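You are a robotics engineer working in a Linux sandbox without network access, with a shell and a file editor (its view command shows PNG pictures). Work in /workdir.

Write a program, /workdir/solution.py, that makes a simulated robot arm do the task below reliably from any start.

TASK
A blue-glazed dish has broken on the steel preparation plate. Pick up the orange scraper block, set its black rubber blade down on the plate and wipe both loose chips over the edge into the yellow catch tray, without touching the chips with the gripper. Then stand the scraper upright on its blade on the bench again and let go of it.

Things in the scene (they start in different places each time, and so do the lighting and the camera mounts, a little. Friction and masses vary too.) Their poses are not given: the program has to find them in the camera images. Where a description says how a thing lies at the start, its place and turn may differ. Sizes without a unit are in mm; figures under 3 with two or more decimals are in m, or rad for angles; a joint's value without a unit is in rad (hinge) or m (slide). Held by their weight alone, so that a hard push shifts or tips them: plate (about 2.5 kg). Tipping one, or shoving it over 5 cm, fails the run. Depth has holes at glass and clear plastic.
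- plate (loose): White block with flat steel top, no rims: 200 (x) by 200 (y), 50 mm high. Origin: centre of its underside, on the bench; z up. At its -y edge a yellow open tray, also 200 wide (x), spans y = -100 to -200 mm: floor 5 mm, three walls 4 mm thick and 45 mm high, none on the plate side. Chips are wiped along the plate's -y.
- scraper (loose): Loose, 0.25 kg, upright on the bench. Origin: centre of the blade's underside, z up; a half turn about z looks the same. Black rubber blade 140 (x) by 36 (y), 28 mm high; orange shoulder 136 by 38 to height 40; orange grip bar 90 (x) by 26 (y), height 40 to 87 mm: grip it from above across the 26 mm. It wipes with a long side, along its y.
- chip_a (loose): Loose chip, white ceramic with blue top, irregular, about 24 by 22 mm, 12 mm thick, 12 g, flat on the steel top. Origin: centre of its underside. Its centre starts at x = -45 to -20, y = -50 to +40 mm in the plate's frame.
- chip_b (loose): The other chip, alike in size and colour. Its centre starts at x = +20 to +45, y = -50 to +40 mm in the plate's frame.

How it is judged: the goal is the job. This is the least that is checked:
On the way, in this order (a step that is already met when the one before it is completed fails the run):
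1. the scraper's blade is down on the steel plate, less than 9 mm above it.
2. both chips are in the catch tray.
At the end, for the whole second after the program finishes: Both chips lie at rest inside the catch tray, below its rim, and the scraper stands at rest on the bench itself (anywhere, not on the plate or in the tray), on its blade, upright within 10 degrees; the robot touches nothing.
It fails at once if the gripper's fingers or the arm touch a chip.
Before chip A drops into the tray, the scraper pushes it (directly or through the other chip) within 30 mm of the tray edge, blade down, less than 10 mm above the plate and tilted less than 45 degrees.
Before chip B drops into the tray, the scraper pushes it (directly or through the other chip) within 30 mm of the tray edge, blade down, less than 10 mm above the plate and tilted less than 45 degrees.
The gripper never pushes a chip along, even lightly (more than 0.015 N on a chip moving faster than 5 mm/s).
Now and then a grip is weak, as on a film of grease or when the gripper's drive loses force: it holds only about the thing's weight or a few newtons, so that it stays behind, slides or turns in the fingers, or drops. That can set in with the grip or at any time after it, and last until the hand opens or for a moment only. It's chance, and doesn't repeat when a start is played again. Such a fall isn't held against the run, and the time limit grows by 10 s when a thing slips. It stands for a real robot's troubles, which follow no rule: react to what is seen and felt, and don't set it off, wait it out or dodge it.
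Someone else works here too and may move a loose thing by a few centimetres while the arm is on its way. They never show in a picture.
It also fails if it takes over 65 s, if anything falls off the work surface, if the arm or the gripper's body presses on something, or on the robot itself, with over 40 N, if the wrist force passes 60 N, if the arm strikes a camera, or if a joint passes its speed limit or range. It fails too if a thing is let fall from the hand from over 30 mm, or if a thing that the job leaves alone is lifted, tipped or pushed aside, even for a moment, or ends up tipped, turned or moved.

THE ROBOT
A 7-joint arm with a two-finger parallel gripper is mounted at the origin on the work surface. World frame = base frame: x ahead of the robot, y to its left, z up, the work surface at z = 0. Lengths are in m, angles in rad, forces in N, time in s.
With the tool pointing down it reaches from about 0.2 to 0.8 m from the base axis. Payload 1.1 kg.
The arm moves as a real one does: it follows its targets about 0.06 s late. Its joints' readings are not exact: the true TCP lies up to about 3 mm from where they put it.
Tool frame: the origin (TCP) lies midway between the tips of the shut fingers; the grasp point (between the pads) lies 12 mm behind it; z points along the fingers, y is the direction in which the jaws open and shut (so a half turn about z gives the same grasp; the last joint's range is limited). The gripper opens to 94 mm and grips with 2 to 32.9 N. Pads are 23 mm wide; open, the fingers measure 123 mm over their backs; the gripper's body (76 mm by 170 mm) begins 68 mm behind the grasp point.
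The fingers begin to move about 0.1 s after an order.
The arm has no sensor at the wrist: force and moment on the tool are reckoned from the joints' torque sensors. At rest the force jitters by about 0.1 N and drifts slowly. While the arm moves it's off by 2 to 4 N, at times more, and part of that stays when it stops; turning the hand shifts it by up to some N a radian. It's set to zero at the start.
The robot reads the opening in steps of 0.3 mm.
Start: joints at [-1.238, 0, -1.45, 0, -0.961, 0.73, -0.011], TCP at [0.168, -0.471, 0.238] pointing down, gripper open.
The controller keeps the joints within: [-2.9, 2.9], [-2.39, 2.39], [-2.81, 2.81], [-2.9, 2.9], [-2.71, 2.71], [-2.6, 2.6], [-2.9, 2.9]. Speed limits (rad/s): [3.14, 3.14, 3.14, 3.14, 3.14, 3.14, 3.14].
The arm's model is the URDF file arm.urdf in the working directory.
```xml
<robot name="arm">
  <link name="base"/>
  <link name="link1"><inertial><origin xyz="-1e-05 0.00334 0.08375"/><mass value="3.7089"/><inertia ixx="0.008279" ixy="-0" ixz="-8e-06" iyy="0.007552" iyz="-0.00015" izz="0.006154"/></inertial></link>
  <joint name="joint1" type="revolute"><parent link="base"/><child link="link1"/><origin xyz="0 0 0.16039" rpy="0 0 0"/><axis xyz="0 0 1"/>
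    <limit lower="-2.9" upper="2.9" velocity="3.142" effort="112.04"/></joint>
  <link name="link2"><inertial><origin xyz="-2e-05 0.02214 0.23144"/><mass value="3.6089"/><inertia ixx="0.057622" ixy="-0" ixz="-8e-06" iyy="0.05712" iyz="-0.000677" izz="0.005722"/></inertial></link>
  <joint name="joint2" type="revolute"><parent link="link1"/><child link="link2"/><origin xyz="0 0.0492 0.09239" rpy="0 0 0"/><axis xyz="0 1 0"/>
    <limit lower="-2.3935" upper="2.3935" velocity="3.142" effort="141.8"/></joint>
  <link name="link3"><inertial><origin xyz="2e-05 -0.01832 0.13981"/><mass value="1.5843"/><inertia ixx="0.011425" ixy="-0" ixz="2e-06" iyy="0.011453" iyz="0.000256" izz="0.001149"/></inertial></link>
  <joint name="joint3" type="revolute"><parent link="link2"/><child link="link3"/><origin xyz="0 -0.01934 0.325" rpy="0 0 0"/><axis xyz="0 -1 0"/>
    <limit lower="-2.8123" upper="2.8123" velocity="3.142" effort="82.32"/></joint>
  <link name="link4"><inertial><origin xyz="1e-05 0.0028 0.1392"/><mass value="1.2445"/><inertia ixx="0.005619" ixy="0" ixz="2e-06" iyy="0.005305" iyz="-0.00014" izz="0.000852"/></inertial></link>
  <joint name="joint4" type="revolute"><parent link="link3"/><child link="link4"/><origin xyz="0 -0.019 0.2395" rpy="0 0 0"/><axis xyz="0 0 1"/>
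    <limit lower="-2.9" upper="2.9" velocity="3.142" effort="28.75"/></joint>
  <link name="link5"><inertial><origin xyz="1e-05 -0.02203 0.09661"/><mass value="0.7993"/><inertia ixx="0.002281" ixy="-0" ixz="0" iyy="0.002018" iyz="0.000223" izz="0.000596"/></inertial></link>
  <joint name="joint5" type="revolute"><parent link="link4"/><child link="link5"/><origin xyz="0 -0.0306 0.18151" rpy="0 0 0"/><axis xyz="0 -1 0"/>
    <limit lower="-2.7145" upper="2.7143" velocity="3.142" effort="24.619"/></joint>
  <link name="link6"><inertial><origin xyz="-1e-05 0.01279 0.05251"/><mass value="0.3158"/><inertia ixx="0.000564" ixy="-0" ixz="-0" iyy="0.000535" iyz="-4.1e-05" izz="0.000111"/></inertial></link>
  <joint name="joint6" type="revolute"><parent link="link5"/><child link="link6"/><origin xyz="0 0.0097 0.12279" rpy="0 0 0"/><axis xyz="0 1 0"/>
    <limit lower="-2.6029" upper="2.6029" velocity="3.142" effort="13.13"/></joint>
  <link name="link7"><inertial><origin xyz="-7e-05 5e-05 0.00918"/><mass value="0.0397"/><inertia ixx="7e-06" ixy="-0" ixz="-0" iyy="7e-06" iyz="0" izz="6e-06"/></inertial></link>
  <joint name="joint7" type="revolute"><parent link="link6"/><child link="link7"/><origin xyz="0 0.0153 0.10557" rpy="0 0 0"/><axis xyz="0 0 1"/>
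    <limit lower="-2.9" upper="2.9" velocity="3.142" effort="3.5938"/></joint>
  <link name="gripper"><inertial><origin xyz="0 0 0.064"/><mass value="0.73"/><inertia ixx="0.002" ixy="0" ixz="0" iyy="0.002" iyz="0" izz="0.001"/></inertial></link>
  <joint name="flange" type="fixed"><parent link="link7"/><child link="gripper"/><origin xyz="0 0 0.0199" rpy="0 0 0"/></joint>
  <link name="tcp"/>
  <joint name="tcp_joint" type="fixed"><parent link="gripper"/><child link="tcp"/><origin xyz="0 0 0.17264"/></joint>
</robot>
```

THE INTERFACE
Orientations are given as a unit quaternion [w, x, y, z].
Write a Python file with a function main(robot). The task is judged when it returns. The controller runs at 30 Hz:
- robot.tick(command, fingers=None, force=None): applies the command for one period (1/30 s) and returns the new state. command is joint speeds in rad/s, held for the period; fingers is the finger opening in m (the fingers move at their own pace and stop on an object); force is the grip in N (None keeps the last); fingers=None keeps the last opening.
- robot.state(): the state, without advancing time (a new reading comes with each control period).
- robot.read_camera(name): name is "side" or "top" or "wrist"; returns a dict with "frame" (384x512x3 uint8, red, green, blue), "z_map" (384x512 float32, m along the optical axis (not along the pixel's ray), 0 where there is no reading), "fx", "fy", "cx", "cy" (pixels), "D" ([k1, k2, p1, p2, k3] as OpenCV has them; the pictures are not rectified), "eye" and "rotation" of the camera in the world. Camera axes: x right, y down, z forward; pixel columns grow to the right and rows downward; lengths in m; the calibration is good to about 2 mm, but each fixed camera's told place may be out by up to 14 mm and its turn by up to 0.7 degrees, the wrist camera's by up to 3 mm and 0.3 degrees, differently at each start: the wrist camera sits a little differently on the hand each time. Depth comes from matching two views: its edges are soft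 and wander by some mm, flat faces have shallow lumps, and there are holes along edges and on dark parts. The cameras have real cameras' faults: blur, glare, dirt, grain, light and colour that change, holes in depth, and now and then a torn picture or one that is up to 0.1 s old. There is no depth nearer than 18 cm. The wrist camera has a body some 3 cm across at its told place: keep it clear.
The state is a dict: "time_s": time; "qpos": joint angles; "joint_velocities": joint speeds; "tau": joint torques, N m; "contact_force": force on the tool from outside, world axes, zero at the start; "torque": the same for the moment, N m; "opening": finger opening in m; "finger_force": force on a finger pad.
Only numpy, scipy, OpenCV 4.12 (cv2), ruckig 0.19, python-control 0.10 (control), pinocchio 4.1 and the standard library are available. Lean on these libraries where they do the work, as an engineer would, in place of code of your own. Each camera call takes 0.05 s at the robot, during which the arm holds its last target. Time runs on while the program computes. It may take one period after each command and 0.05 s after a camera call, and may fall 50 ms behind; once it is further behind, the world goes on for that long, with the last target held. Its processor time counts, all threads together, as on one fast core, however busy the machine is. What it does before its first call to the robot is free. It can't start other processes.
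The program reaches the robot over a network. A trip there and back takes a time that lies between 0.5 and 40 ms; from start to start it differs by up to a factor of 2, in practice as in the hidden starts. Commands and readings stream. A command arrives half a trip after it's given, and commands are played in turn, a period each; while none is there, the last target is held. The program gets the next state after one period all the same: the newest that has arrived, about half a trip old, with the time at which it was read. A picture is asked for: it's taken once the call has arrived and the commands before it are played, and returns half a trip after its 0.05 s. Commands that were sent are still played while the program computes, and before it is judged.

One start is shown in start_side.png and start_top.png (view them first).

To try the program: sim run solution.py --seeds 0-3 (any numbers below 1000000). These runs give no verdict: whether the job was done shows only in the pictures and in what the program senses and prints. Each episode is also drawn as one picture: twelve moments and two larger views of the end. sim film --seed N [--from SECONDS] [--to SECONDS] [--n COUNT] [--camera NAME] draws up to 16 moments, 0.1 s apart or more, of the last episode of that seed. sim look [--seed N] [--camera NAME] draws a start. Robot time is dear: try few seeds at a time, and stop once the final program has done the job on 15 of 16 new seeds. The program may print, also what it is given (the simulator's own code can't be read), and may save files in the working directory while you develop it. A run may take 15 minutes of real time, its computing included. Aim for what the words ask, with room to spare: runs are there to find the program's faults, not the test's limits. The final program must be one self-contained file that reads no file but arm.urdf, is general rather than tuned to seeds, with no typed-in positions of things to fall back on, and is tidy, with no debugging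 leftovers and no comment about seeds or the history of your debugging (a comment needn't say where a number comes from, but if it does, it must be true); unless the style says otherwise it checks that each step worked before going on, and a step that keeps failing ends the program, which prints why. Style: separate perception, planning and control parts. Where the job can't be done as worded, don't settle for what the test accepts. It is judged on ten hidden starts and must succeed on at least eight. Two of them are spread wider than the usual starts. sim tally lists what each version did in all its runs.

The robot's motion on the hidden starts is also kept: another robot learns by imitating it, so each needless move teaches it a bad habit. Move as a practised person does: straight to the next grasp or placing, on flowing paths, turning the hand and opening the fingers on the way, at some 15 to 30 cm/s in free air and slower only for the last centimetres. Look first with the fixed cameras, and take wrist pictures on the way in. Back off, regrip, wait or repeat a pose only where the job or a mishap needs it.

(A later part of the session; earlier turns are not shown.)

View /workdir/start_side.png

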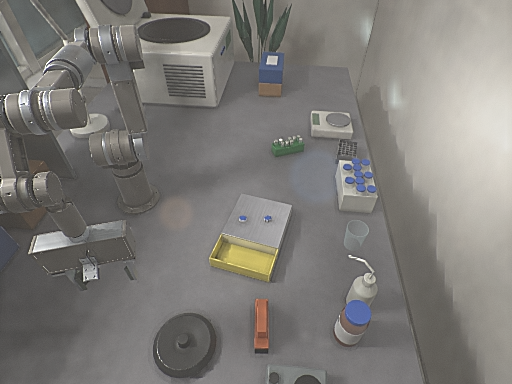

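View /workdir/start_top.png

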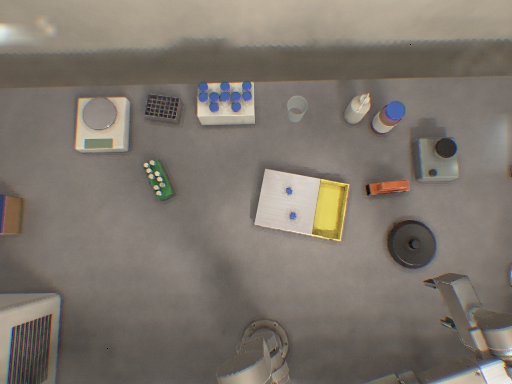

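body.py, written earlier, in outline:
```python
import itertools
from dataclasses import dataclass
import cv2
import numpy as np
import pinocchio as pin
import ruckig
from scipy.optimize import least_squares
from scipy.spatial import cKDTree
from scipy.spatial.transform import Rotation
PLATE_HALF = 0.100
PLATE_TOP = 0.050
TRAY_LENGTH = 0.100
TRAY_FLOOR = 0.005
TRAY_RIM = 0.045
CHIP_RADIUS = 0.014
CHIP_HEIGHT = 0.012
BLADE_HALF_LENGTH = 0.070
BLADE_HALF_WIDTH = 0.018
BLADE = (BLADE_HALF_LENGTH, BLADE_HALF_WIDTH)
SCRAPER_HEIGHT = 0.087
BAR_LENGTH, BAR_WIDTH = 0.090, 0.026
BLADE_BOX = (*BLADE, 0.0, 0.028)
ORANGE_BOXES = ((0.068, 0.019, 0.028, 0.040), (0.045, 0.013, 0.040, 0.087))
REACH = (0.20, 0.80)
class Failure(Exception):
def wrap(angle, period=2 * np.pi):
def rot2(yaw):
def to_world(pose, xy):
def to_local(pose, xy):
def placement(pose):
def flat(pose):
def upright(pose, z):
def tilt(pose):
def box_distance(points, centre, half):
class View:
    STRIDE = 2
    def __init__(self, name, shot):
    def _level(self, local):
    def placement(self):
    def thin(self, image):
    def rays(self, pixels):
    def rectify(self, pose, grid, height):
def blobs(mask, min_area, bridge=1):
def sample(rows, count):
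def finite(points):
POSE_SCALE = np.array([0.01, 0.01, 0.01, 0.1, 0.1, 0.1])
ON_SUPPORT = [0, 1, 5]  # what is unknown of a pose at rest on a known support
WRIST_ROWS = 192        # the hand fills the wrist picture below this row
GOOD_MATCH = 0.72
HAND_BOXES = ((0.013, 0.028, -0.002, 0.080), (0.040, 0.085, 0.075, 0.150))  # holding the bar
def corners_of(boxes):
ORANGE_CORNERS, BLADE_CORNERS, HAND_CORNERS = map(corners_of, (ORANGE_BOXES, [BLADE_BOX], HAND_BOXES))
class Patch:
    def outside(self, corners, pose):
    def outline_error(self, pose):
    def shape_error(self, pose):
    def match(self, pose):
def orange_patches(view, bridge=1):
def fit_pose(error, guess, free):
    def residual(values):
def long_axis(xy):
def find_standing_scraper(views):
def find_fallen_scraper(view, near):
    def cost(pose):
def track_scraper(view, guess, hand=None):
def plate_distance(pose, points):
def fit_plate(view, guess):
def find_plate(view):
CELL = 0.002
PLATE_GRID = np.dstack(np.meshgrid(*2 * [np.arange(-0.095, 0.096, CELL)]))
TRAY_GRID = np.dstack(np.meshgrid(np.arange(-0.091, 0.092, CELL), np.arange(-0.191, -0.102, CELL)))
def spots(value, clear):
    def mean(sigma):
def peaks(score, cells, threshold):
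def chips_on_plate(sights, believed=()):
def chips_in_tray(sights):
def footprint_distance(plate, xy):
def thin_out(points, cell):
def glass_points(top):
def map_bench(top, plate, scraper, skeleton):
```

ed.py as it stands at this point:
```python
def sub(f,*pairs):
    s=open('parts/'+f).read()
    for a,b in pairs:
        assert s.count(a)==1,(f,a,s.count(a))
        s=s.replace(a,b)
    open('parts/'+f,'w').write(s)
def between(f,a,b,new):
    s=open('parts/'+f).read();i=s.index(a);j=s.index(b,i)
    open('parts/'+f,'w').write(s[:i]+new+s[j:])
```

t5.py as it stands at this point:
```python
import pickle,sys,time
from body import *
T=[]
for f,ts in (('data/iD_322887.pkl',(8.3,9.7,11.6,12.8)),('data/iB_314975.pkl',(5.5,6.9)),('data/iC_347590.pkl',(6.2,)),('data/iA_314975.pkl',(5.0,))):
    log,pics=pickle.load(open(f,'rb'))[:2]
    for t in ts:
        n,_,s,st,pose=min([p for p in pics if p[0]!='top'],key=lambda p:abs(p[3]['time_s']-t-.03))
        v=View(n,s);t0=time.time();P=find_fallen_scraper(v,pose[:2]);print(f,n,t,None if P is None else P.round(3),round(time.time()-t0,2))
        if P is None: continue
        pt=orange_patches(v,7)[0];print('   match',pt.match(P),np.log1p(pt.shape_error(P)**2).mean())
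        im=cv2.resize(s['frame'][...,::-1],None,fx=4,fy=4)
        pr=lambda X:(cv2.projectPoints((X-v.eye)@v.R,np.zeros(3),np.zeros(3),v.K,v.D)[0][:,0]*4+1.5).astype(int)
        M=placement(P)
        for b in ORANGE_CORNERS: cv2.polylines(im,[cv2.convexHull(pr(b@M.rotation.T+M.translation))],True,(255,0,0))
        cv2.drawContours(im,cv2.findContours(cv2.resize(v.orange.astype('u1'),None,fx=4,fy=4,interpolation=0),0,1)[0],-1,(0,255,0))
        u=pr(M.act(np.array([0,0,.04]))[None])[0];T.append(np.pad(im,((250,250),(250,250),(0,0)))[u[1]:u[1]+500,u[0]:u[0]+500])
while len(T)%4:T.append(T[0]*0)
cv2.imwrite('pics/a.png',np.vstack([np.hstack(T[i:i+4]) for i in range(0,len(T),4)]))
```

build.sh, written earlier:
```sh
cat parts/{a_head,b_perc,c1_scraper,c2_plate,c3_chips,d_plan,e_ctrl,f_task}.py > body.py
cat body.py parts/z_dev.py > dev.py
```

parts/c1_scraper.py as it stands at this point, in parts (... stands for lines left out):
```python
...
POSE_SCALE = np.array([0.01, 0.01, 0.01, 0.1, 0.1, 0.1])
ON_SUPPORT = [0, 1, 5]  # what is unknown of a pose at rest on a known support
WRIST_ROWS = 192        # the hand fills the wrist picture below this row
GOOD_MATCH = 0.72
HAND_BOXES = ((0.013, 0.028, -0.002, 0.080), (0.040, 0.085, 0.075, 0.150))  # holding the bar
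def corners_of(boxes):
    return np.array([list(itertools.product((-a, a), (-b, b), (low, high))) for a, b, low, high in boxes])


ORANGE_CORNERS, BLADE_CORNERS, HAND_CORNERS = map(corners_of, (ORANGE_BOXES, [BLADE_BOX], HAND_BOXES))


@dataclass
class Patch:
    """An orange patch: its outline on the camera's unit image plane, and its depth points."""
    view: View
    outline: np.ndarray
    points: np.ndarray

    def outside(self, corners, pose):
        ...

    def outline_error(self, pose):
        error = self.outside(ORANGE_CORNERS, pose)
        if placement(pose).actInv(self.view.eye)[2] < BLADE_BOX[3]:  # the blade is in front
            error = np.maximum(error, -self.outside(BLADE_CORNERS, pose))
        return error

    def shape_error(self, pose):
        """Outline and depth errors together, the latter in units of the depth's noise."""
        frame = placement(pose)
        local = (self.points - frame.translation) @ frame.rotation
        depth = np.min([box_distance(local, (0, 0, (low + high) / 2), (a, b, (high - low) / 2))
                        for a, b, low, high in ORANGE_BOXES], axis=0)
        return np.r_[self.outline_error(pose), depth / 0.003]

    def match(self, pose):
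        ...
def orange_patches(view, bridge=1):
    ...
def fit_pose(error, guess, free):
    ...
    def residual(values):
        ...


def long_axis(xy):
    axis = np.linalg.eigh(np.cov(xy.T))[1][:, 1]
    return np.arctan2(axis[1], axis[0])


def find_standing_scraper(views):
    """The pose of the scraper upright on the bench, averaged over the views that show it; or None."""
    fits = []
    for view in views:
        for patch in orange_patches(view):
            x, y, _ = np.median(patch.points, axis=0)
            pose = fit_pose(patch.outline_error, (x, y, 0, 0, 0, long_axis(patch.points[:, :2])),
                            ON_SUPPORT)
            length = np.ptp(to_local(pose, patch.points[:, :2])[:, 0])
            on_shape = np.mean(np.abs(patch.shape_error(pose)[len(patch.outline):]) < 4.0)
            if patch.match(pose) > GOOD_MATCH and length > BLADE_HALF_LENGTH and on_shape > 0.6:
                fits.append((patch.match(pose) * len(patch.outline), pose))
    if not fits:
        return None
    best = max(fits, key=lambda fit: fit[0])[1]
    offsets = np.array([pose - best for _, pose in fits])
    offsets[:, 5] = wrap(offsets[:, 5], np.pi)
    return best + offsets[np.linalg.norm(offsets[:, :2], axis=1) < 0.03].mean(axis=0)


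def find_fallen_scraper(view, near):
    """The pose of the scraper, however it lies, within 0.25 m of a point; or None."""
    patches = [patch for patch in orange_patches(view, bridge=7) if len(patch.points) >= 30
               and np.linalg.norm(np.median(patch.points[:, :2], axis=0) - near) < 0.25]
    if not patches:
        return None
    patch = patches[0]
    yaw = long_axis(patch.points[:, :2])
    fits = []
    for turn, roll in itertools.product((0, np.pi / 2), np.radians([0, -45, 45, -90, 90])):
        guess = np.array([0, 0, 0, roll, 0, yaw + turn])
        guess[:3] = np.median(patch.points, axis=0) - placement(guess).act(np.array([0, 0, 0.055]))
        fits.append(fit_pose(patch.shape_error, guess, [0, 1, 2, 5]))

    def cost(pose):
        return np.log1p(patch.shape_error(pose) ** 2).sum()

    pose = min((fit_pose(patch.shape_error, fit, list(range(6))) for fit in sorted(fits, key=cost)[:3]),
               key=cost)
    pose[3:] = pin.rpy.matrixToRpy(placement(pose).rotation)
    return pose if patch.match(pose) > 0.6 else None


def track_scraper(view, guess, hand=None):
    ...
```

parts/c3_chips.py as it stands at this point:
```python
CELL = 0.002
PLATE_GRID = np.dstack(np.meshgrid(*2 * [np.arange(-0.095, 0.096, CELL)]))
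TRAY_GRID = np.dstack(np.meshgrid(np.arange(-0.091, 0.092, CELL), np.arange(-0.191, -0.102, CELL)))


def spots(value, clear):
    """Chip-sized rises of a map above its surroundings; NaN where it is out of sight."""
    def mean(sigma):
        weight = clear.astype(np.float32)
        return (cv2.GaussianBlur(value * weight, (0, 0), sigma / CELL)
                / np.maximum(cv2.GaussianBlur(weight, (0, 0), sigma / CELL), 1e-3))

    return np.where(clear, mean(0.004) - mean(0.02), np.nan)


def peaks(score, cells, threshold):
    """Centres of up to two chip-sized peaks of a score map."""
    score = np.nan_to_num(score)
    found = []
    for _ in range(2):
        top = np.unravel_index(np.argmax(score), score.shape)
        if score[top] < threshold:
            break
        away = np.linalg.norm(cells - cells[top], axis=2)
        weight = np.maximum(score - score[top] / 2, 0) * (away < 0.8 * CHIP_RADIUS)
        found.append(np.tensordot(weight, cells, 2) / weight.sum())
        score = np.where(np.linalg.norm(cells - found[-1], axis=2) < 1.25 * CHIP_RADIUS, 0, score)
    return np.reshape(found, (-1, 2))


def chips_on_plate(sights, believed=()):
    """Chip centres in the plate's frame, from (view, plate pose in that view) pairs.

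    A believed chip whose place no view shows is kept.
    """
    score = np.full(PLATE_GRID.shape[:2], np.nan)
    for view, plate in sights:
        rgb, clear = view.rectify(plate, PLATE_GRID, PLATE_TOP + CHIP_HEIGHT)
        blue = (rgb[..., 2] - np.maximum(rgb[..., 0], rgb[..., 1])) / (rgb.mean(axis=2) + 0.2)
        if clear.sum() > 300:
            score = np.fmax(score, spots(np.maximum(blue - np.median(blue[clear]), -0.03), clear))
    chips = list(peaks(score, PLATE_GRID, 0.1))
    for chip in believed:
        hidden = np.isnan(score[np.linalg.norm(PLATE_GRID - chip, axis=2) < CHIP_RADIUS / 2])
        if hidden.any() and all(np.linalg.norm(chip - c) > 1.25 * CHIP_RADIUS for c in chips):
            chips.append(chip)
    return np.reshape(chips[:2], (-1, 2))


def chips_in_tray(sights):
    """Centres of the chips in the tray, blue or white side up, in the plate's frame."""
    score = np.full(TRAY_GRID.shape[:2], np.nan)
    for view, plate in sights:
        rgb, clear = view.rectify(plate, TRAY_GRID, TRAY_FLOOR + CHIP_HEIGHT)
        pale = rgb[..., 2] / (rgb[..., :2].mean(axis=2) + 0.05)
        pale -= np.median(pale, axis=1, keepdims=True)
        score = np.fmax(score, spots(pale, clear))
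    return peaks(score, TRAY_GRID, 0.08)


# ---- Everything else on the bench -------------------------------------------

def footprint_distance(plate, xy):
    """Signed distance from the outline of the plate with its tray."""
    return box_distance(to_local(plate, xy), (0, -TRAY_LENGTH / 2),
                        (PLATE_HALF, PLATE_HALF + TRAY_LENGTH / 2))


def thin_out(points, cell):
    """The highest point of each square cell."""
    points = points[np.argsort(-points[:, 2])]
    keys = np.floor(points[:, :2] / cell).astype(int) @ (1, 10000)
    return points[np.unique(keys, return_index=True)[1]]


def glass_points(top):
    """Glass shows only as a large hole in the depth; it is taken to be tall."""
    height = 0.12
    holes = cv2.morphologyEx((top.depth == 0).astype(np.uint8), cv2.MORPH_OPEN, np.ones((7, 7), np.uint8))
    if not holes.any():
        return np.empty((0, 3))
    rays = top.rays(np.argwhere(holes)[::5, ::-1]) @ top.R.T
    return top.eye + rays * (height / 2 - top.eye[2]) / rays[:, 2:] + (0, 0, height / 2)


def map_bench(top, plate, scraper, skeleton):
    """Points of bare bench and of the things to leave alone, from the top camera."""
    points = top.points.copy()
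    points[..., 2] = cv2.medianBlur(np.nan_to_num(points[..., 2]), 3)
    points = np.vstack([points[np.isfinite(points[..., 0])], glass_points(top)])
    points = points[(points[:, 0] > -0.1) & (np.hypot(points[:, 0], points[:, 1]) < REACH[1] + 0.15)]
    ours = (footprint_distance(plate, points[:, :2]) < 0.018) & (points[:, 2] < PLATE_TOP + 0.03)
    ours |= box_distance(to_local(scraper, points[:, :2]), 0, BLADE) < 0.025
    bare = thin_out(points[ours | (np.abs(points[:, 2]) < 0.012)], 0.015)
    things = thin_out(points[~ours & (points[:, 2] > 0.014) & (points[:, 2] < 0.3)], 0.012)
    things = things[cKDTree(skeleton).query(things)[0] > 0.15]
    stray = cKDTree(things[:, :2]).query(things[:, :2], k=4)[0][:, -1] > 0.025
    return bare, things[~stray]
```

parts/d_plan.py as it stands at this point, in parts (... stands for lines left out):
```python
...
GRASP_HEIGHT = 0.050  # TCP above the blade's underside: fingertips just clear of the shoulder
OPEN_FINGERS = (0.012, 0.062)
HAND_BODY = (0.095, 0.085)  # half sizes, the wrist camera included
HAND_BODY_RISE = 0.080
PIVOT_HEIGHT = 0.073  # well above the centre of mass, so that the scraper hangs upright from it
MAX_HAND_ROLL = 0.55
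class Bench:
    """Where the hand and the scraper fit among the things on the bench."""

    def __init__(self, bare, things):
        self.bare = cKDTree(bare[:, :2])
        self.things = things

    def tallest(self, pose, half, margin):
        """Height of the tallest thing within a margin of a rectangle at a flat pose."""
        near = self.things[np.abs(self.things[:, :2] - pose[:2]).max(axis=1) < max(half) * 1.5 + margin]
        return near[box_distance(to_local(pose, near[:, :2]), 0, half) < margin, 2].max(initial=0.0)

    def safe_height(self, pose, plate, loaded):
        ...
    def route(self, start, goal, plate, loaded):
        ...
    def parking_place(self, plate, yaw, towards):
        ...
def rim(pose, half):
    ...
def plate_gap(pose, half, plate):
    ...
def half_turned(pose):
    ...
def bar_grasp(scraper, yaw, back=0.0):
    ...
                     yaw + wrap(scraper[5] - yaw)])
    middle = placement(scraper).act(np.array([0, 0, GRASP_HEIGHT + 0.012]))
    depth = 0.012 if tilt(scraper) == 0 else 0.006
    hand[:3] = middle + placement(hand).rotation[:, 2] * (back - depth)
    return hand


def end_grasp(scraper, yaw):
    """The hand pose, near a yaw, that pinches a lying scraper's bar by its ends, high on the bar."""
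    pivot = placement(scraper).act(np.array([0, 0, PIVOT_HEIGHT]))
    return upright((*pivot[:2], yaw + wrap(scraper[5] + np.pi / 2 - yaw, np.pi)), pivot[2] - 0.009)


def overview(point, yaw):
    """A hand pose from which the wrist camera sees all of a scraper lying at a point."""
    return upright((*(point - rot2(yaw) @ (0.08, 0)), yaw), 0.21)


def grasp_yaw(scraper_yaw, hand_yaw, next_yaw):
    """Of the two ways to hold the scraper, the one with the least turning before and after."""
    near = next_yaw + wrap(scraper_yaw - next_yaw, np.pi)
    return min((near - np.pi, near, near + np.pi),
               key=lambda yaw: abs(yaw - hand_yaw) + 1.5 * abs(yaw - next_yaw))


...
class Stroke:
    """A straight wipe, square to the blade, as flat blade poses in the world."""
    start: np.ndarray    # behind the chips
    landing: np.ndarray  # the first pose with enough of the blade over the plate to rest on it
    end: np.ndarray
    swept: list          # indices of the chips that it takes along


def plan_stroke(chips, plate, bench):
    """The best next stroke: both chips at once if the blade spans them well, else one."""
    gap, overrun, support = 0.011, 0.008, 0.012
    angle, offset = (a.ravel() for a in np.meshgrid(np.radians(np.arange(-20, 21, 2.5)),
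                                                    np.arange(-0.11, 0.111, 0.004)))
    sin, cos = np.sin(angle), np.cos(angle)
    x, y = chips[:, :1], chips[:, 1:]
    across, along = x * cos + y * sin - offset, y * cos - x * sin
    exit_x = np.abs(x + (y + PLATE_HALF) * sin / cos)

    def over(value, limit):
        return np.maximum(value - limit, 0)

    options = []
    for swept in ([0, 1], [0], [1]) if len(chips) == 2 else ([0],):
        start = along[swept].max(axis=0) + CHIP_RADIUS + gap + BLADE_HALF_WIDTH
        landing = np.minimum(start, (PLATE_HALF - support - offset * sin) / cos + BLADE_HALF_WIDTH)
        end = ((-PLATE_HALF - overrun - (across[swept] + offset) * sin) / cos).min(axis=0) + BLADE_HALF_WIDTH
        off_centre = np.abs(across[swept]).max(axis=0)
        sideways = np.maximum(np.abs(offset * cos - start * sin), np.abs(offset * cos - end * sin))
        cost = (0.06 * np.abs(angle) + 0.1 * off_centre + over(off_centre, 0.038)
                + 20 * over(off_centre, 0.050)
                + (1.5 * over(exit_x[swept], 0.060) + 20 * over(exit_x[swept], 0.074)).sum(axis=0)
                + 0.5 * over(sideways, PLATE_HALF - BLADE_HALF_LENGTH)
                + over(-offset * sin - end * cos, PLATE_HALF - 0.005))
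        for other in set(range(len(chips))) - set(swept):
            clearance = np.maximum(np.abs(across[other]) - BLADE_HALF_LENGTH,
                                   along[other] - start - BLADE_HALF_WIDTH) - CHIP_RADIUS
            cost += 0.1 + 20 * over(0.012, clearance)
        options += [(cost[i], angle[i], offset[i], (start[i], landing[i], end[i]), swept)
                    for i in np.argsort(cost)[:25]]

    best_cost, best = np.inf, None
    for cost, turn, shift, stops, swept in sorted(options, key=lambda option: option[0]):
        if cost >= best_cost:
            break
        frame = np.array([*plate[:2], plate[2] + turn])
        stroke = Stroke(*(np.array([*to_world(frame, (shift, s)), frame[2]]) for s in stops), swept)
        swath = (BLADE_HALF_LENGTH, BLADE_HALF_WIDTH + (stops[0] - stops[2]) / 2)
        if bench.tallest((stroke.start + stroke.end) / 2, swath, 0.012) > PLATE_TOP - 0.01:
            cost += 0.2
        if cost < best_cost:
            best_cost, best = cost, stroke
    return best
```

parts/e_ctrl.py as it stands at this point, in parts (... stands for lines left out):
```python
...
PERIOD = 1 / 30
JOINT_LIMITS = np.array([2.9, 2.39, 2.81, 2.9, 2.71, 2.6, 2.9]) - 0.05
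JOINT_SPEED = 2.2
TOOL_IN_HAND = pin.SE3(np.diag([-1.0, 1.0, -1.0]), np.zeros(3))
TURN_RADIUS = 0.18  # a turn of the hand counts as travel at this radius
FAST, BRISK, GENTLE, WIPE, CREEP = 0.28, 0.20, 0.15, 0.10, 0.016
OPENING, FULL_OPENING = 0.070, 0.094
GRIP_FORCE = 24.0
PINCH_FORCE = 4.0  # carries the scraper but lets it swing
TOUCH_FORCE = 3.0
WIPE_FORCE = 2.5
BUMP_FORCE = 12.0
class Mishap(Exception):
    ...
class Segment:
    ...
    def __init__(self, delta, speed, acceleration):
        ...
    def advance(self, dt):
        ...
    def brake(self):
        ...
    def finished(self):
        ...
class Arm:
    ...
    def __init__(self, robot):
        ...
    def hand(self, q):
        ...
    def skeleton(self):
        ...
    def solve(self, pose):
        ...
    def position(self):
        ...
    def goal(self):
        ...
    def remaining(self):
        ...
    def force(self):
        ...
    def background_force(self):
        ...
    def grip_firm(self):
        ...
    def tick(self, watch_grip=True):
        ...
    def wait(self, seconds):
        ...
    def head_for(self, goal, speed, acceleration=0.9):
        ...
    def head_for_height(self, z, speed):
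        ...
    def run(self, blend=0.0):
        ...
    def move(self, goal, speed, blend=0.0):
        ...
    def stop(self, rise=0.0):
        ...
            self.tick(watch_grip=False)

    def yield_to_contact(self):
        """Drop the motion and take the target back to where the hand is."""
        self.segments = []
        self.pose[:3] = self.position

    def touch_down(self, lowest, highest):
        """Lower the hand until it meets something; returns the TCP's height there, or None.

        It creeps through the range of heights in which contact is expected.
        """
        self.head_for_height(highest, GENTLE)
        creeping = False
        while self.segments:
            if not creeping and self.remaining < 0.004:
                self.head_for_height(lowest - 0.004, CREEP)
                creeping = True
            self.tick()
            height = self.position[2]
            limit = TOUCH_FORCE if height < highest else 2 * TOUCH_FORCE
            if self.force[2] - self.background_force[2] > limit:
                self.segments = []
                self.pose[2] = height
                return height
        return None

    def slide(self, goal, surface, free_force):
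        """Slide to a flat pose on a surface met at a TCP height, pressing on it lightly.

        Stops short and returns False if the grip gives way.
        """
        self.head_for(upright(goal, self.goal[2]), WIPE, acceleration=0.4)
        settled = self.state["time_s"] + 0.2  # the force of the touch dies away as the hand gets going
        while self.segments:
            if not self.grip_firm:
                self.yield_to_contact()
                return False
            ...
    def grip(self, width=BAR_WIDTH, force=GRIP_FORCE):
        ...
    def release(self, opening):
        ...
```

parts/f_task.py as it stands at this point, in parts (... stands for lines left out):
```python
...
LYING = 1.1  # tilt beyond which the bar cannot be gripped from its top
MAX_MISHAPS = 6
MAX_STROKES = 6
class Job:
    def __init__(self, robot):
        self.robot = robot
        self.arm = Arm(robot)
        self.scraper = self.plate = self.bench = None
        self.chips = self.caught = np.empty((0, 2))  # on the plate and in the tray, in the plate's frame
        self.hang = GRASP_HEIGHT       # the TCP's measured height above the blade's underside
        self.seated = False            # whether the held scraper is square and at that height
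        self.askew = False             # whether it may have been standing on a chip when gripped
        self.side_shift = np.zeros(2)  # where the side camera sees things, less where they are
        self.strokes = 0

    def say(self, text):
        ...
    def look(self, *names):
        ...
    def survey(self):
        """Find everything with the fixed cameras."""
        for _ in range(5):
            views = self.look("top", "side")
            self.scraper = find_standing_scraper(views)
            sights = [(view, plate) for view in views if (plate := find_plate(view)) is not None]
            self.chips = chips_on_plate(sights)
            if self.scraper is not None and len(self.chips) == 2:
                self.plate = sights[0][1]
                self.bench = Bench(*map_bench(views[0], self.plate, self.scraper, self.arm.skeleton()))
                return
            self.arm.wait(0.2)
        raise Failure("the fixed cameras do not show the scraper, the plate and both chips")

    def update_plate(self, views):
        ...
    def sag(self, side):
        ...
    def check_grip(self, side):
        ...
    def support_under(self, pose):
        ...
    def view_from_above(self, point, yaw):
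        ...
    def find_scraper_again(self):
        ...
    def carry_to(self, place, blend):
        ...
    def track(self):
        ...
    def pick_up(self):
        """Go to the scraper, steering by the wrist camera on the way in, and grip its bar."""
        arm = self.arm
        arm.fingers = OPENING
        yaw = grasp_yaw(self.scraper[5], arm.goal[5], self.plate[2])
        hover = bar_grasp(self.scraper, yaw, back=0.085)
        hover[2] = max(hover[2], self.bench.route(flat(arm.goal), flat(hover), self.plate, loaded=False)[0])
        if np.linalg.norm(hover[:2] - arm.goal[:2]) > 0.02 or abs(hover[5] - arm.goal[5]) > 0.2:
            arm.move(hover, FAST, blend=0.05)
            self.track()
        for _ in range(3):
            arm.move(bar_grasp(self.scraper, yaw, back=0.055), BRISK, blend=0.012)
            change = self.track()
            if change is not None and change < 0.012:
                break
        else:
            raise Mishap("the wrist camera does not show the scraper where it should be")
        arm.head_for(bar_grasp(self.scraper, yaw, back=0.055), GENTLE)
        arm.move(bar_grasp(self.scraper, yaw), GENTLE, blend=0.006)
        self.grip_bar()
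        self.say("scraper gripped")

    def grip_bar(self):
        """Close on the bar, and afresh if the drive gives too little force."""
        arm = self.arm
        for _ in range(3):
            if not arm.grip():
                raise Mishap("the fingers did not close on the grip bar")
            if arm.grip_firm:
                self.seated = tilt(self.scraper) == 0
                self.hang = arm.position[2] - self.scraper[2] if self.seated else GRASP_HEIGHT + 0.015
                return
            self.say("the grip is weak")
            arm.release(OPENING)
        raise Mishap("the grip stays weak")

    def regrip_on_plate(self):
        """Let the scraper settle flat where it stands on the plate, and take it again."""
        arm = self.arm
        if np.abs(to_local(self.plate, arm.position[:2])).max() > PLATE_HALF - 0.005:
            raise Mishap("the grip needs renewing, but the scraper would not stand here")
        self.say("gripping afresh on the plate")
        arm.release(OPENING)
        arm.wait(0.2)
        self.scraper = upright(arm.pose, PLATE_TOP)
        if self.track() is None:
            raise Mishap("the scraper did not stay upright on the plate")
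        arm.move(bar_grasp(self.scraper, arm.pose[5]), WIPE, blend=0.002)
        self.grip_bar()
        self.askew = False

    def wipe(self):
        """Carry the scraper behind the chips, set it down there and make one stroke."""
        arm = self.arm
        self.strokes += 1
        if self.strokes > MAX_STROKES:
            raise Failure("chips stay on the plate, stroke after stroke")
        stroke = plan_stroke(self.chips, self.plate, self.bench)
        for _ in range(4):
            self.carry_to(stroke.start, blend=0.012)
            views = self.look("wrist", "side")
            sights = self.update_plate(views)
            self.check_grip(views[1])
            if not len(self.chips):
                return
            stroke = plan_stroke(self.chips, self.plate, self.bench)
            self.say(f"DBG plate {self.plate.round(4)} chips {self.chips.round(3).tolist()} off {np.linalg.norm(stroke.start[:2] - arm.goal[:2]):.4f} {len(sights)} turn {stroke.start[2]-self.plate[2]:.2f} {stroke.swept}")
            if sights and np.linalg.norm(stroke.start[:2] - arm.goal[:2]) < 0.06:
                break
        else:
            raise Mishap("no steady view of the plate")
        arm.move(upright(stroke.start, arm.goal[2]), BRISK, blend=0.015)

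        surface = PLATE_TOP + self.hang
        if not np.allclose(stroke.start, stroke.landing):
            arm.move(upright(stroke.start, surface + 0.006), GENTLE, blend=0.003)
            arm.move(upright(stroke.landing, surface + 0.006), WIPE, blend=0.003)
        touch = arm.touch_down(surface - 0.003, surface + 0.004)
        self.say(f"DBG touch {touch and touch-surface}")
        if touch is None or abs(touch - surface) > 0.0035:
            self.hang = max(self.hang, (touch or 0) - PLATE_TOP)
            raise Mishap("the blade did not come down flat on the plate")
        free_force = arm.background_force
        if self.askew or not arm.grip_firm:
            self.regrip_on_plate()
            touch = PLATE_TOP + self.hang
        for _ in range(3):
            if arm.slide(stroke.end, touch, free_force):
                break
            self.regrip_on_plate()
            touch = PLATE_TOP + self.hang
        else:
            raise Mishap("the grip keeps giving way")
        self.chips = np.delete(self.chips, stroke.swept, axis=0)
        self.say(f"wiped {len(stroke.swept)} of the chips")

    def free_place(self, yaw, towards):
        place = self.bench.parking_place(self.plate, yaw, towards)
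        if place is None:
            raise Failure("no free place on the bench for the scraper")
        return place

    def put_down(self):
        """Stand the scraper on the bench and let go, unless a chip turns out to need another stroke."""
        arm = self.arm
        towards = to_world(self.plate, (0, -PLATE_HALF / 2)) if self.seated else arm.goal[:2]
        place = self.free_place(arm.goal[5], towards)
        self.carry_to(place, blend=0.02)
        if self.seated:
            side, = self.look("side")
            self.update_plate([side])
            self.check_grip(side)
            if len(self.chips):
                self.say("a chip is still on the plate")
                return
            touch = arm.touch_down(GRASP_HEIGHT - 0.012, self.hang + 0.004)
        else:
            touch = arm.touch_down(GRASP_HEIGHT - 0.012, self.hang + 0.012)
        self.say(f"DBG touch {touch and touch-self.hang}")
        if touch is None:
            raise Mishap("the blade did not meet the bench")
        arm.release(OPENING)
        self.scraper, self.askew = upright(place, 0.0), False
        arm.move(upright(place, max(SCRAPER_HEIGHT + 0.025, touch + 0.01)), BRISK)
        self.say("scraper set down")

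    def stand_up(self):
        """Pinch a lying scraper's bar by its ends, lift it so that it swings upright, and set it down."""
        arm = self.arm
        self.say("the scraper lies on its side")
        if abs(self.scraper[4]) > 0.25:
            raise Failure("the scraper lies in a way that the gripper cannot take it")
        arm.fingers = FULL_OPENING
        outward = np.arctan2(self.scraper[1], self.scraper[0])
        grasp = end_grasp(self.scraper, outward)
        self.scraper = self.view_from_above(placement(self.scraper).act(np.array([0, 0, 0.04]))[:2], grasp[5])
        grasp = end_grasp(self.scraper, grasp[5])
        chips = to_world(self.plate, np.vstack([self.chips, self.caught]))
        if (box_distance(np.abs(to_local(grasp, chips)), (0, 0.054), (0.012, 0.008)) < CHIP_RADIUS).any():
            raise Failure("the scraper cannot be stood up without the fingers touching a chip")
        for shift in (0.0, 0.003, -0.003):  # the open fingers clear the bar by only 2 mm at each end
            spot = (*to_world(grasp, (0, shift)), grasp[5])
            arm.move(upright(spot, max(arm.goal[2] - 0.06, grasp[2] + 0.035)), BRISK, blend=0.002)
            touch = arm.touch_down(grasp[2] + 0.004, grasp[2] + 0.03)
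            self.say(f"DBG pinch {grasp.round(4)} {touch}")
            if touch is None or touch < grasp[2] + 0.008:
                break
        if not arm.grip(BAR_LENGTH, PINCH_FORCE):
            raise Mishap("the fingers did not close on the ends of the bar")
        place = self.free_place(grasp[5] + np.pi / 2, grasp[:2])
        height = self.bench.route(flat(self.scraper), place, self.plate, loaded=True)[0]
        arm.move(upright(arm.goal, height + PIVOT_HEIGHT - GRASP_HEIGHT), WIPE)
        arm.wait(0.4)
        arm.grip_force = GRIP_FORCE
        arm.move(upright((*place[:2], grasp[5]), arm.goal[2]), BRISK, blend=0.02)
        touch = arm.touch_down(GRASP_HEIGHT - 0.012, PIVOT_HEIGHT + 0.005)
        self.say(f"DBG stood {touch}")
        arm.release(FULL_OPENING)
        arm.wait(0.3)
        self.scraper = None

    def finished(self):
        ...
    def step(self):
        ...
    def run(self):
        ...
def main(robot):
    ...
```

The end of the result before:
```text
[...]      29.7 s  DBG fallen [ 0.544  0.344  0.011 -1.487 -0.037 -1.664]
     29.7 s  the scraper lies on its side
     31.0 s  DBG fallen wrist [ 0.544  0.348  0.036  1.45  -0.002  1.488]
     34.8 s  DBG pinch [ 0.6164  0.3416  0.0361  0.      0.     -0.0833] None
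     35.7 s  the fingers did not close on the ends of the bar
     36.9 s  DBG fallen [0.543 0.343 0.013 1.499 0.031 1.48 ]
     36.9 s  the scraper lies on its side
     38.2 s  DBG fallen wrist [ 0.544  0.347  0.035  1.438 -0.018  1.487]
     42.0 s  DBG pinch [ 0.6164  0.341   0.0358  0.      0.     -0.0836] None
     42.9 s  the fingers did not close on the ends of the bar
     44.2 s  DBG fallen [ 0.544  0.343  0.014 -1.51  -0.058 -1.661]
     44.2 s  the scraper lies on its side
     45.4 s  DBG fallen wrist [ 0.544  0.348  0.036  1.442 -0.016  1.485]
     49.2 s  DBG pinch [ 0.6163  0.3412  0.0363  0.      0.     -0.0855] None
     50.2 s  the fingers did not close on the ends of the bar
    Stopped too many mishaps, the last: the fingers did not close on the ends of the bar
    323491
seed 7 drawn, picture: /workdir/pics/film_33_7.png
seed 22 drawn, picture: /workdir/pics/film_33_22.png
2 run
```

```bash
cd /workdir; cat > t6.py <<'E'
import pickle,sys,time
from body import *
T=[]
log,pics=pickle.load(open('data/iT_323491.pkl','rb'))[:2]
for n,_,s,st,pose in [p for p in pics if p[0]=='wrist'][:4]:
    v=View(n,s);print(st['time_s'],v.eye-s['eye'])
    z=v.points[...,2];hm=cv2.applyColorMap(np.clip(np.nan_to_num(z+.02,nan=0)/.1*255,0,255).astype('u1'),cv2.COLORMAP_TURBO)
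    im=s['frame'][...,::-1].copy();cv2.drawContours(im,cv2.findContours(v.orange.astype('u1'),0,1)[0],-1,(0,255,0))
    T.append(np.vstack([im,cv2.resize(hm,None,fx=2,fy=2)]))
    for p in orange_patches(v,7):print(len(p.outline),len(p.points),np.median(p.points,0))
cv2.imwrite('pics/a.png',np.hstack(T))
E
python3 t6.py
```

View /workdir/pics/a.png

```text
3.4417 [0.         0.         0.00189143]
3.7917 [0.         0.         0.00179564]
85 120 [0.50307304 0.30100334 0.03933129]
9.3417 [0.         0.         0.00273483]
160 120 [0.5983825  0.34350084 0.0318387 ]
16.5917 [0.         0.         0.00273883]
160 120 [0.59730169 0.34177478 0.03218897]
```

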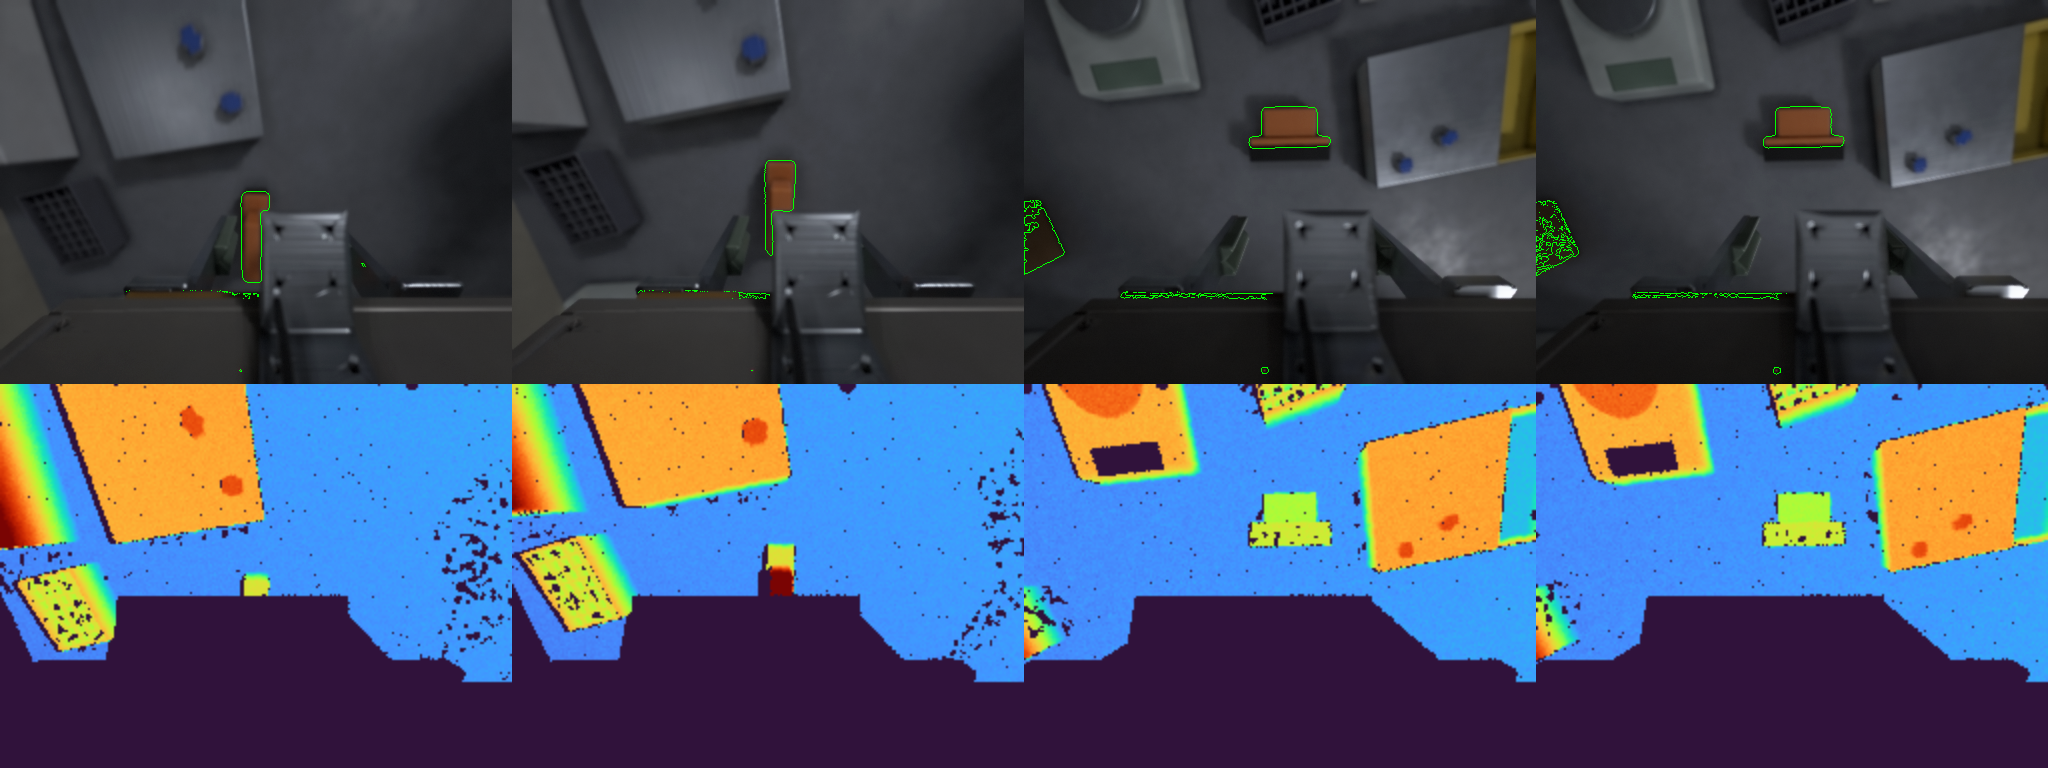

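```bash
cd /workdir; python3 - <<'E'
from ed import *
between('c1_scraper.py','    def shape_error','    def match','''    def depth_error(self, pose):
        """Distance of the depth points from the faces of the scraper that the camera can see."""
        frame = placement(pose)
        local = (self.points - frame.translation) @ frame.rotation
        sight = frame.actInv(self.view.eye) - local
        in_front = local + 0.01 * sight / np.linalg.norm(sight, axis=1, keepdims=True)
        on, before = (np.min([box_distance(p, (0, 0, (low + high) / 2), (a, b, (high - low) / 2))
                              for a, b, low, high in ORANGE_BOXES], axis=0) for p in (local, in_front))
        return np.minimum(on, before * (before < 0) + on * (before >= 0))

    def shape_error(self, pose):
        """Outline and depth errors together, each in units of its noise."""
        return np.r_[self.outline_error(pose), self.depth_error(pose) / 0.003]

''')
sub('c1_scraper.py',("np.minimum(on, before * (before < 0) + on * (before >= 0))","np.where(before < 0, np.minimum(on, before), on)"),
("np.abs(patch.shape_error(pose)[len(patch.outline):]) < 4.0","np.abs(patch.depth_error(pose)) < 0.012"),
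("def find_standing_scraper(views):","def find_standing_scraper(views, min_match=GOOD_MATCH):"),
("if patch.match(pose) > GOOD_MATCH and length","if patch.match(pose) > min_match and length"),
('''    fits = []
    for turn, roll''','''    face = np.median(patch.points, axis=0)
    middle = face + BAR_WIDTH / 2 * (face - view.eye) / np.linalg.norm(face - view.eye)
    fits = []
    for turn, roll'''),("guess[:3] = np.median(patch.points, axis=0) -","guess[:3] = middle -"))
sub('c3_chips.py',('''    points = np.vstack([points[np.isfinite(points[..., 0])], glass_points(top)])
''','''    glass = glass_points(top)
    points = np.vstack([points[np.isfinite(points[..., 0])], glass[footprint_distance(plate, glass[:, :2]) > 0.005]])
'''))
between('d_plan.py','def grasp_yaw','@dataclass','''def outward_yaw(pose):
    """Of a flat pose's yaw and its opposite, the one that points away from the arm's base."""
    bearing = np.arctan2(pose[1], pose[0])
    return bearing + wrap(pose[-1] - bearing, np.pi)


def grasp_yaw(scraper, hand_yaw, next_yaw):
    """Of the ways to hold the scraper that the last joint allows, the one with the least turning."""
    bearing = np.arctan2(scraper[1], scraper[0])
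    yaws = outward_yaw(scraper) + np.array([-np.pi, 0, np.pi])
    return min(yaws[np.abs(yaws - bearing) < 2.5],
               key=lambda yaw: abs(yaw - hand_yaw) + 1.5 * abs(yaw - next_yaw))


''')
sub('d_plan.py',('''def plan_stroke(chips, plate, bench):
    """The best next stroke: both chips at once if the blade spans them well, else one."""
''','''def plan_stroke(chips, plate, bench, facing):
    """The best next stroke: both chips at once if the blade spans them well, else one.

    Strokes of many headings and sideways offsets are scored. Good ones run along the plate's -y,
    keep their chips away from the blade's ends and the tray's side walls, leave another chip
    well alone and keep the blade over the plate. `facing` settles which end of the blade is which.
    """
'''),('''        stroke = Stroke(*(np.array([*to_world(frame, (shift, s)), frame[2]]) for s in stops), swept)''',
'''        yaw = facing + wrap(frame[2] - facing, np.pi)
        stroke = Stroke(*(np.array([*to_world(frame, (shift, s)), yaw]) for s in stops), swept)'''),
('''    def tallest(''','''    def add_thing(self, xy, height):
        self.things = np.vstack([self.things, (*xy, height)])

    def tallest('''),
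('''def end_grasp(scraper, yaw):
    """The hand pose, near a yaw, that pinches''','''def end_grasp(scraper, yaw):
    """The hand pose, near a yaw, that pinches'''))
between('e_ctrl.py','    def touch_down','    def slide','''    def touch_down(self, lowest, highest):
        """Lower the hand until it meets something; returns the TCP's height there, or None.

        It creeps through the range of heights in which contact is expected. A contact above
        that range counts only if it is felt again at a creep.
        """
        self.head_for_height(highest, GENTLE)
        creeping, free_force = False, None
        while self.segments or not creeping:
            if not creeping and self.remaining < 0.004:
                self.head_for_height(lowest - 0.004, CREEP)
                creeping = True
            self.tick()
            height = self.position[2]
            expected = height < highest or free_force is not None
            background = self.background_force[2] if free_force is None else free_force
            if self.force[2] - background > (TOUCH_FORCE if expected else 2 * TOUCH_FORCE):
                self.segments = []
                self.pose[2] = height
                if expected:
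                    return height
                creeping, free_force = False, background
                self.wait(0.15)
        return None

''')
sub('e_ctrl.py',('''        self.pose[:3] = self.position
''','''        self.pose[:3] = self.position
        self.forces = self.forces[-1:] * len(self.forces)
'''))
sub('f_task.py',('''        for _ in range(5):
            views = self.look("top", "side")
            self.scraper = find_standing_scraper(views)
''','''        for strict in (True, True, False, False):
            views = self.look("top", "side")
            self.scraper = find_standing_scraper(views, GOOD_MATCH if strict else 0.5)
'''),('''len(self.chips) == 2:
                self.plate = sights[0][1]
''','''len(self.chips) >= (2 if strict else 1):
                self.plate = sights[0][1]
                self.facing = outward_yaw(self.plate)
'''),("the plate and both chips","the plate and its chips"),
("grasp_yaw(self.scraper[5], arm.goal[5], self.plate[2])","grasp_yaw(self.scraper, arm.goal[5], self.facing)"),
("        self.hang = GRASP_HEIGHT       #","        self.facing = 0.0              # the hand's yaw for wiping\n        self.hang = GRASP_HEIGHT       #"),
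('''                break
        else:
            raise Mishap("the wrist camera''','''                break
            if change is None and not self.scraper[2:5].any():  # moved in under the hand, perhaps
                seen = find_standing_scraper(self.look("side"))
                self.scraper = self.scraper if seen is None else seen
        else:
            raise Mishap("the wrist camera'''))
s=open('parts/f_task.py').read().replace("plan_stroke(self.chips, self.plate, self.bench)","plan_stroke(self.chips, self.plate, self.bench, self.facing)");open('parts/f_task.py','w').write(s)
between('f_task.py','''        if self.seated:
            side, =''','''        arm.release(OPENING)
        self.scraper, self.askew''','''        side, = self.look("side")
        self.update_plate([side])
        if self.seated:
            self.check_grip(side)
            if len(self.chips):
                self.say("a chip is still on the plate")
                return
        touch = self.lower_onto_bench(self.hang + (0.004 if self.seated else 0.012))
''')
sub('f_task.py',('''    def put_down(self):''','''    def lower_onto_bench(self, highest):
        """Lower the held scraper until it stands on the bench; returns the TCP's height."""
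        touch = self.arm.touch_down(GRASP_HEIGHT - 0.012, highest)
        self.say(f"DBG touch {touch and touch-self.hang}")
        if touch is None:
            raise Mishap("the blade did not meet the bench")
        if touch > SCRAPER_HEIGHT + 0.005:
            self.bench.add_thing(self.arm.pose[:2], touch - GRASP_HEIGHT)
            raise Mishap("something is in the way on the bench")
        return touch

    def put_down(self):'''),
('''        touch = arm.touch_down(GRASP_HEIGHT - 0.012, PIVOT_HEIGHT + 0.005)
        self.say(f"DBG stood {touch}")
''','''        self.lower_onto_bench(PIVOT_HEIGHT + 0.005)
'''),
('''        place = self.free_place(grasp[5] + np.pi / 2, grasp[:2])
        height = self.bench.route(flat(self.scraper), place,''','''        self.hang = PIVOT_HEIGHT
        place = self.free_place(grasp[5] + np.pi / 2, grasp[:2])
        height = self.bench.route(np.array([*grasp[:2], place[2]]), place,'''))
E
bash build.sh; OMP_NUM_THREADS=1 python3 t5.py | grep -v match
cat > t7.py <<'E'
import pickle,glob
from body import *
log,pics=pickle.load(open('data/iT_323491.pkl','rb'))[:2]
for n,_,s,st,pose in pics[4:12]:
    P=find_fallen_scraper(View(n,s),pose[:2]);print(n,None if P is None else P.round(3))
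rng=np.random.default_rng(0)
for f in sorted(glob.glob('data/r_*.pkl')):
    log,pics=pickle.load(open(f,'rb'))[:2]
    p0=find_plate(View('top',pics[0][2]))
    i=[k for k in range(len(pics)-1) if pics[k][0]=='wrist' and pics[k+1][0]=='side'][0]
    out=[]
    for n,_,s,st,pose in pics[i:i+2]:
        v=View(n,s);ref=fit_plate(v,p0);E=[]
        for k in range(25):
            a=rng.uniform(0,7);p=fit_plate(v,ref+[.05*np.cos(a),.05*np.sin(a),rng.uniform(-.3,.3)])
            E.append(np.nan if p is None else np.linalg.norm((p-ref)*[1,1,.1]))
        out.append((n,int(np.isnan(E).sum()),round(np.nanmax(E)*1e3,1)))
    g=lambda k:np.array([l[k] for l in log]);z=g('tcp')[:,2];P=g('pose');sp=np.r_[0,np.linalg.norm(np.diff(P[:,:2],axis=0),axis=1)*30]
    m=(abs(z-.1)<.005)&(abs(sp-.1)<.002)
    print(f,out,'gap mm',((z[m]-z[m].min())*1e3).round(1)[::5])
E
OMP_NUM_THREADS=1 python3 t7.py
cat > t8.py <<'E'
import pickle,glob
from body import *
d=pickle.load(open('data/g0_71677.pkl','rb'))
class Rb:
    def __init__(s):s.st=dict(d['state']);s.q=s.st['qpos'].copy();s.m=0;s.Q=[]
    def state(s):return s.st
    def tick(s,v,*a):s.q=s.q+v/30;s.m=max(s.m,abs(v).max());s.Q.append(s.q);s.st=dict(s.st,qpos=s.q);return s.st
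for t in [(.25,.45,-1.5),(.3,.55,2),(.55,.55,-1),(.78,0,0),(.6,-.5,1.2),(.28,0,.5),(.25,-.3,-2.5),(.15,.45,0)]:
    r=Rb();a=Arm(r);a.move(upright(t,.135),FAST);a.move(upright(t,.05),FAST);print(t,(a.position-a.pose[:3]).round(4),r.q.round(2),round(r.m,2),abs(np.array(r.Q)).max(0).round(2))
# planner sweep
b=Bench(np.zeros((1,3)),np.array([[5,5,.1]]));rng=np.random.default_rng(1);pl=np.array([.5,0,0]);two=0;W=[]
for i in range(1500):
    c=rng.uniform(-.082,.082,(2,2))
    if np.linalg.norm(c[0]-c[1])<.03:continue
    s=plan_stroke(c,pl,b,0.);w=to_world(pl,c);L=to_local(s.start,w);two+=len(s.swept)==1
    ex=abs(c[:,0]+(c[:,1]+.1)*np.tan(s.start[2]))[s.swept].max();o=[k for k in(0,1) if k not in s.swept]
    W.append((abs(L[s.swept,0]).max(),ex,max(abs(L[o[0],0])-.07,L[o[0],1]-.018) if o else 1,s.end[1],abs(s.start[2])))
W=np.array(W);print(two/len(W),W.max(0).round(3),W.min(0).round(3),np.percentile(W,[5,50,95],axis=0).round(3))
E
python3 t8.py
```

```text
data/iD_322887.pkl wrist 8.3 None 0.0
data/iD_322887.pkl side 9.7 [ 0.398  0.054  0.094  0.036 -0.073  2.873] 0.23
data/iD_322887.pkl side 11.6 [ 3.790e-01  7.100e-02 -2.000e-03 -2.100e-02 -2.000e-02  2.825e+00] 0.23
data/iD_322887.pkl wrist 12.8 [ 4.460e-01  6.100e-02 -1.000e-03 -9.000e-03 -1.800e-02  2.853e+00] 0.23
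data/iB_314975.pkl side 5.5 [ 0.477 -0.091  0.024  0.018  0.341  3.099] 0.25
data/iB_314975.pkl wrist 6.9 [ 0.481 -0.091  0.028 -0.004  0.329  3.071] 0.23
data/iC_347590.pkl side 6.2 [ 0.517  0.14   0.055  0.055 -0.066  2.737] 0.23
data/iA_314975.pkl side 5.0 [ 5.020e-01 -2.170e-01 -2.000e-03 -2.600e-02  3.000e-03 -3.085e+00] 0.21
side [0.543 0.343 0.012 1.507 0.063 1.476]
top [ 0.538  0.342  0.021  1.547 -0.072  1.491]
wrist [ 0.547  0.347  0.008  1.299 -0.003  1.494]
side [0.544 0.345 0.01  1.458 0.05  1.475]
top [0.54  0.344 0.016 1.472 0.052 1.459]
wrist [0.546 0.347 0.009 1.331 0.011 1.486]
side [0.544 0.342 0.014 1.52  0.073 1.477]
top [ 0.539  0.344  0.018  1.519 -0.004  1.467]
data/r_314975.pkl [('wrist', 0, np.float64(3.4)), ('side', 0, np.float64(3.0))] gap mm [0.7 0.4 0.2 0.1 0.  0.  0.  0.  0.  0. ]
data/r_322887.pkl [('wrist', 0, np.float64(4.6)), ('side', 0, np.float64(5.3))] gap mm [0.  0.5 1.9 1.7 1.  0.6 0.1]
data/r_323491.pkl [('wrist', 0, np.float64(46.7)), ('side', 4, np.float64(3.0))] gap mm [0.  0.  0.3 1.  1.3 0.8 0.8 0.8 0.7 0. ]
data/r_329538.pkl [('wrist', 0, np.float64(4.1)), ('side', 0, np.float64(1.1))] gap mm [0.  0.1 0.5 1.  0.9 0.7 0.4]
data/r_342594.pkl [('wrist', 0, np.float64(3.5)), ('side', 0, np.float64(3.2))] gap mm [0.  0.  0.1 0.6 1.4 1.4 1.4 1.5 0.1 0.1]
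data/r_345931.pkl [('wrist', 0, np.float64(8.7)), ('side', 0, np.float64(0.2))] gap mm [0.1 0.  0.1 0.6 0.7 0.4 0.1 0.1 0.1]
data/r_347590.pkl [('wrist', 0, np.float64(3.9)), ('side', 0, np.float64(1.1))] gap mm [0.1 1.3 2.  1.2 0.7 0.3 0.1 0.  0. ]
data/r_355940.pkl [('wrist', 1, np.float64(8.4)), ('side', 0, np.float64(3.3))] gap mm [0.2 0.1 0.1 0.2 0.1 0.1 0.  0.  0.  0.1]
data/r_356925.pkl [('wrist', 2, np.float64(43.3)), ('side', 0, np.float64(6.6))] gap mm [0.  0.1 0.5 1.2 1.2 0.8]
(0.25, 0.45, -1.5) [ 0.  0. -0.] [ 1.05  0.16 -1.69 -0.   -0.81  0.48  2.55] 1.41 [1.24 0.88 2.14 0.   1.38 0.73 2.55]
(0.3, 0.55, 2) [-0.  0.  0.] [ 1.06  0.46 -1.34 -0.   -0.72  0.62 -0.94] 1.23 [1.24 0.82 2.1  0.   1.34 0.73 0.94]
(0.55, 0.55, -1) [-0. -0. -0.] [ 0.78  0.92 -0.73  0.   -0.54  0.95  1.78] 1.06 [1.24 0.92 1.93 0.   1.16 1.07 1.78]
(0.78, 0, 0) [-0.  0. -0.] [-0.01  0.92 -0.72  0.   -0.54  0.96 -0.01] 0.9 [1.24 0.92 1.56 0.   0.98 1.08 0.15]
(0.6, -0.5, 1.2) [-0.  0. -0.] [-0.7   0.93 -0.71  0.   -0.53  0.97 -1.9 ] 1.29 [1.24 0.93 1.45 0.   0.96 1.08 1.9 ]
(0.28, 0, 0.5) [ 0.  0. -0.] [-0.02 -0.57 -2.29 -0.   -1.1   0.32 -0.52] 1.0 [1.24 0.67 2.29 0.   1.22 0.73 0.52]
(0.25, -0.3, -2.5) [ 0. -0.  0.] [-0.89 -0.19 -2.03  0.   -0.92  0.39  1.61] 2.03 [1.24 0.28 2.03 0.   1.01 0.73 1.61]
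(0.15, 0.45, 0) [-0.  0.  0.] [ 1.24  0.05 -1.8   0.   -0.84  0.45  1.24] 1.75 [1.24 1.05 2.2  0.   1.5  0.73 1.28]
0.10802700675168792 [ 0.053  0.075  1.    -0.08   0.349] [ 0.     0.001  0.026 -0.109  0.   ] [[ 0.006  0.02   0.033 -0.097  0.   ]
 [ 0.033  0.055  1.    -0.09   0.   ]
 [ 0.049  0.072  1.    -0.088  0.175]]
```

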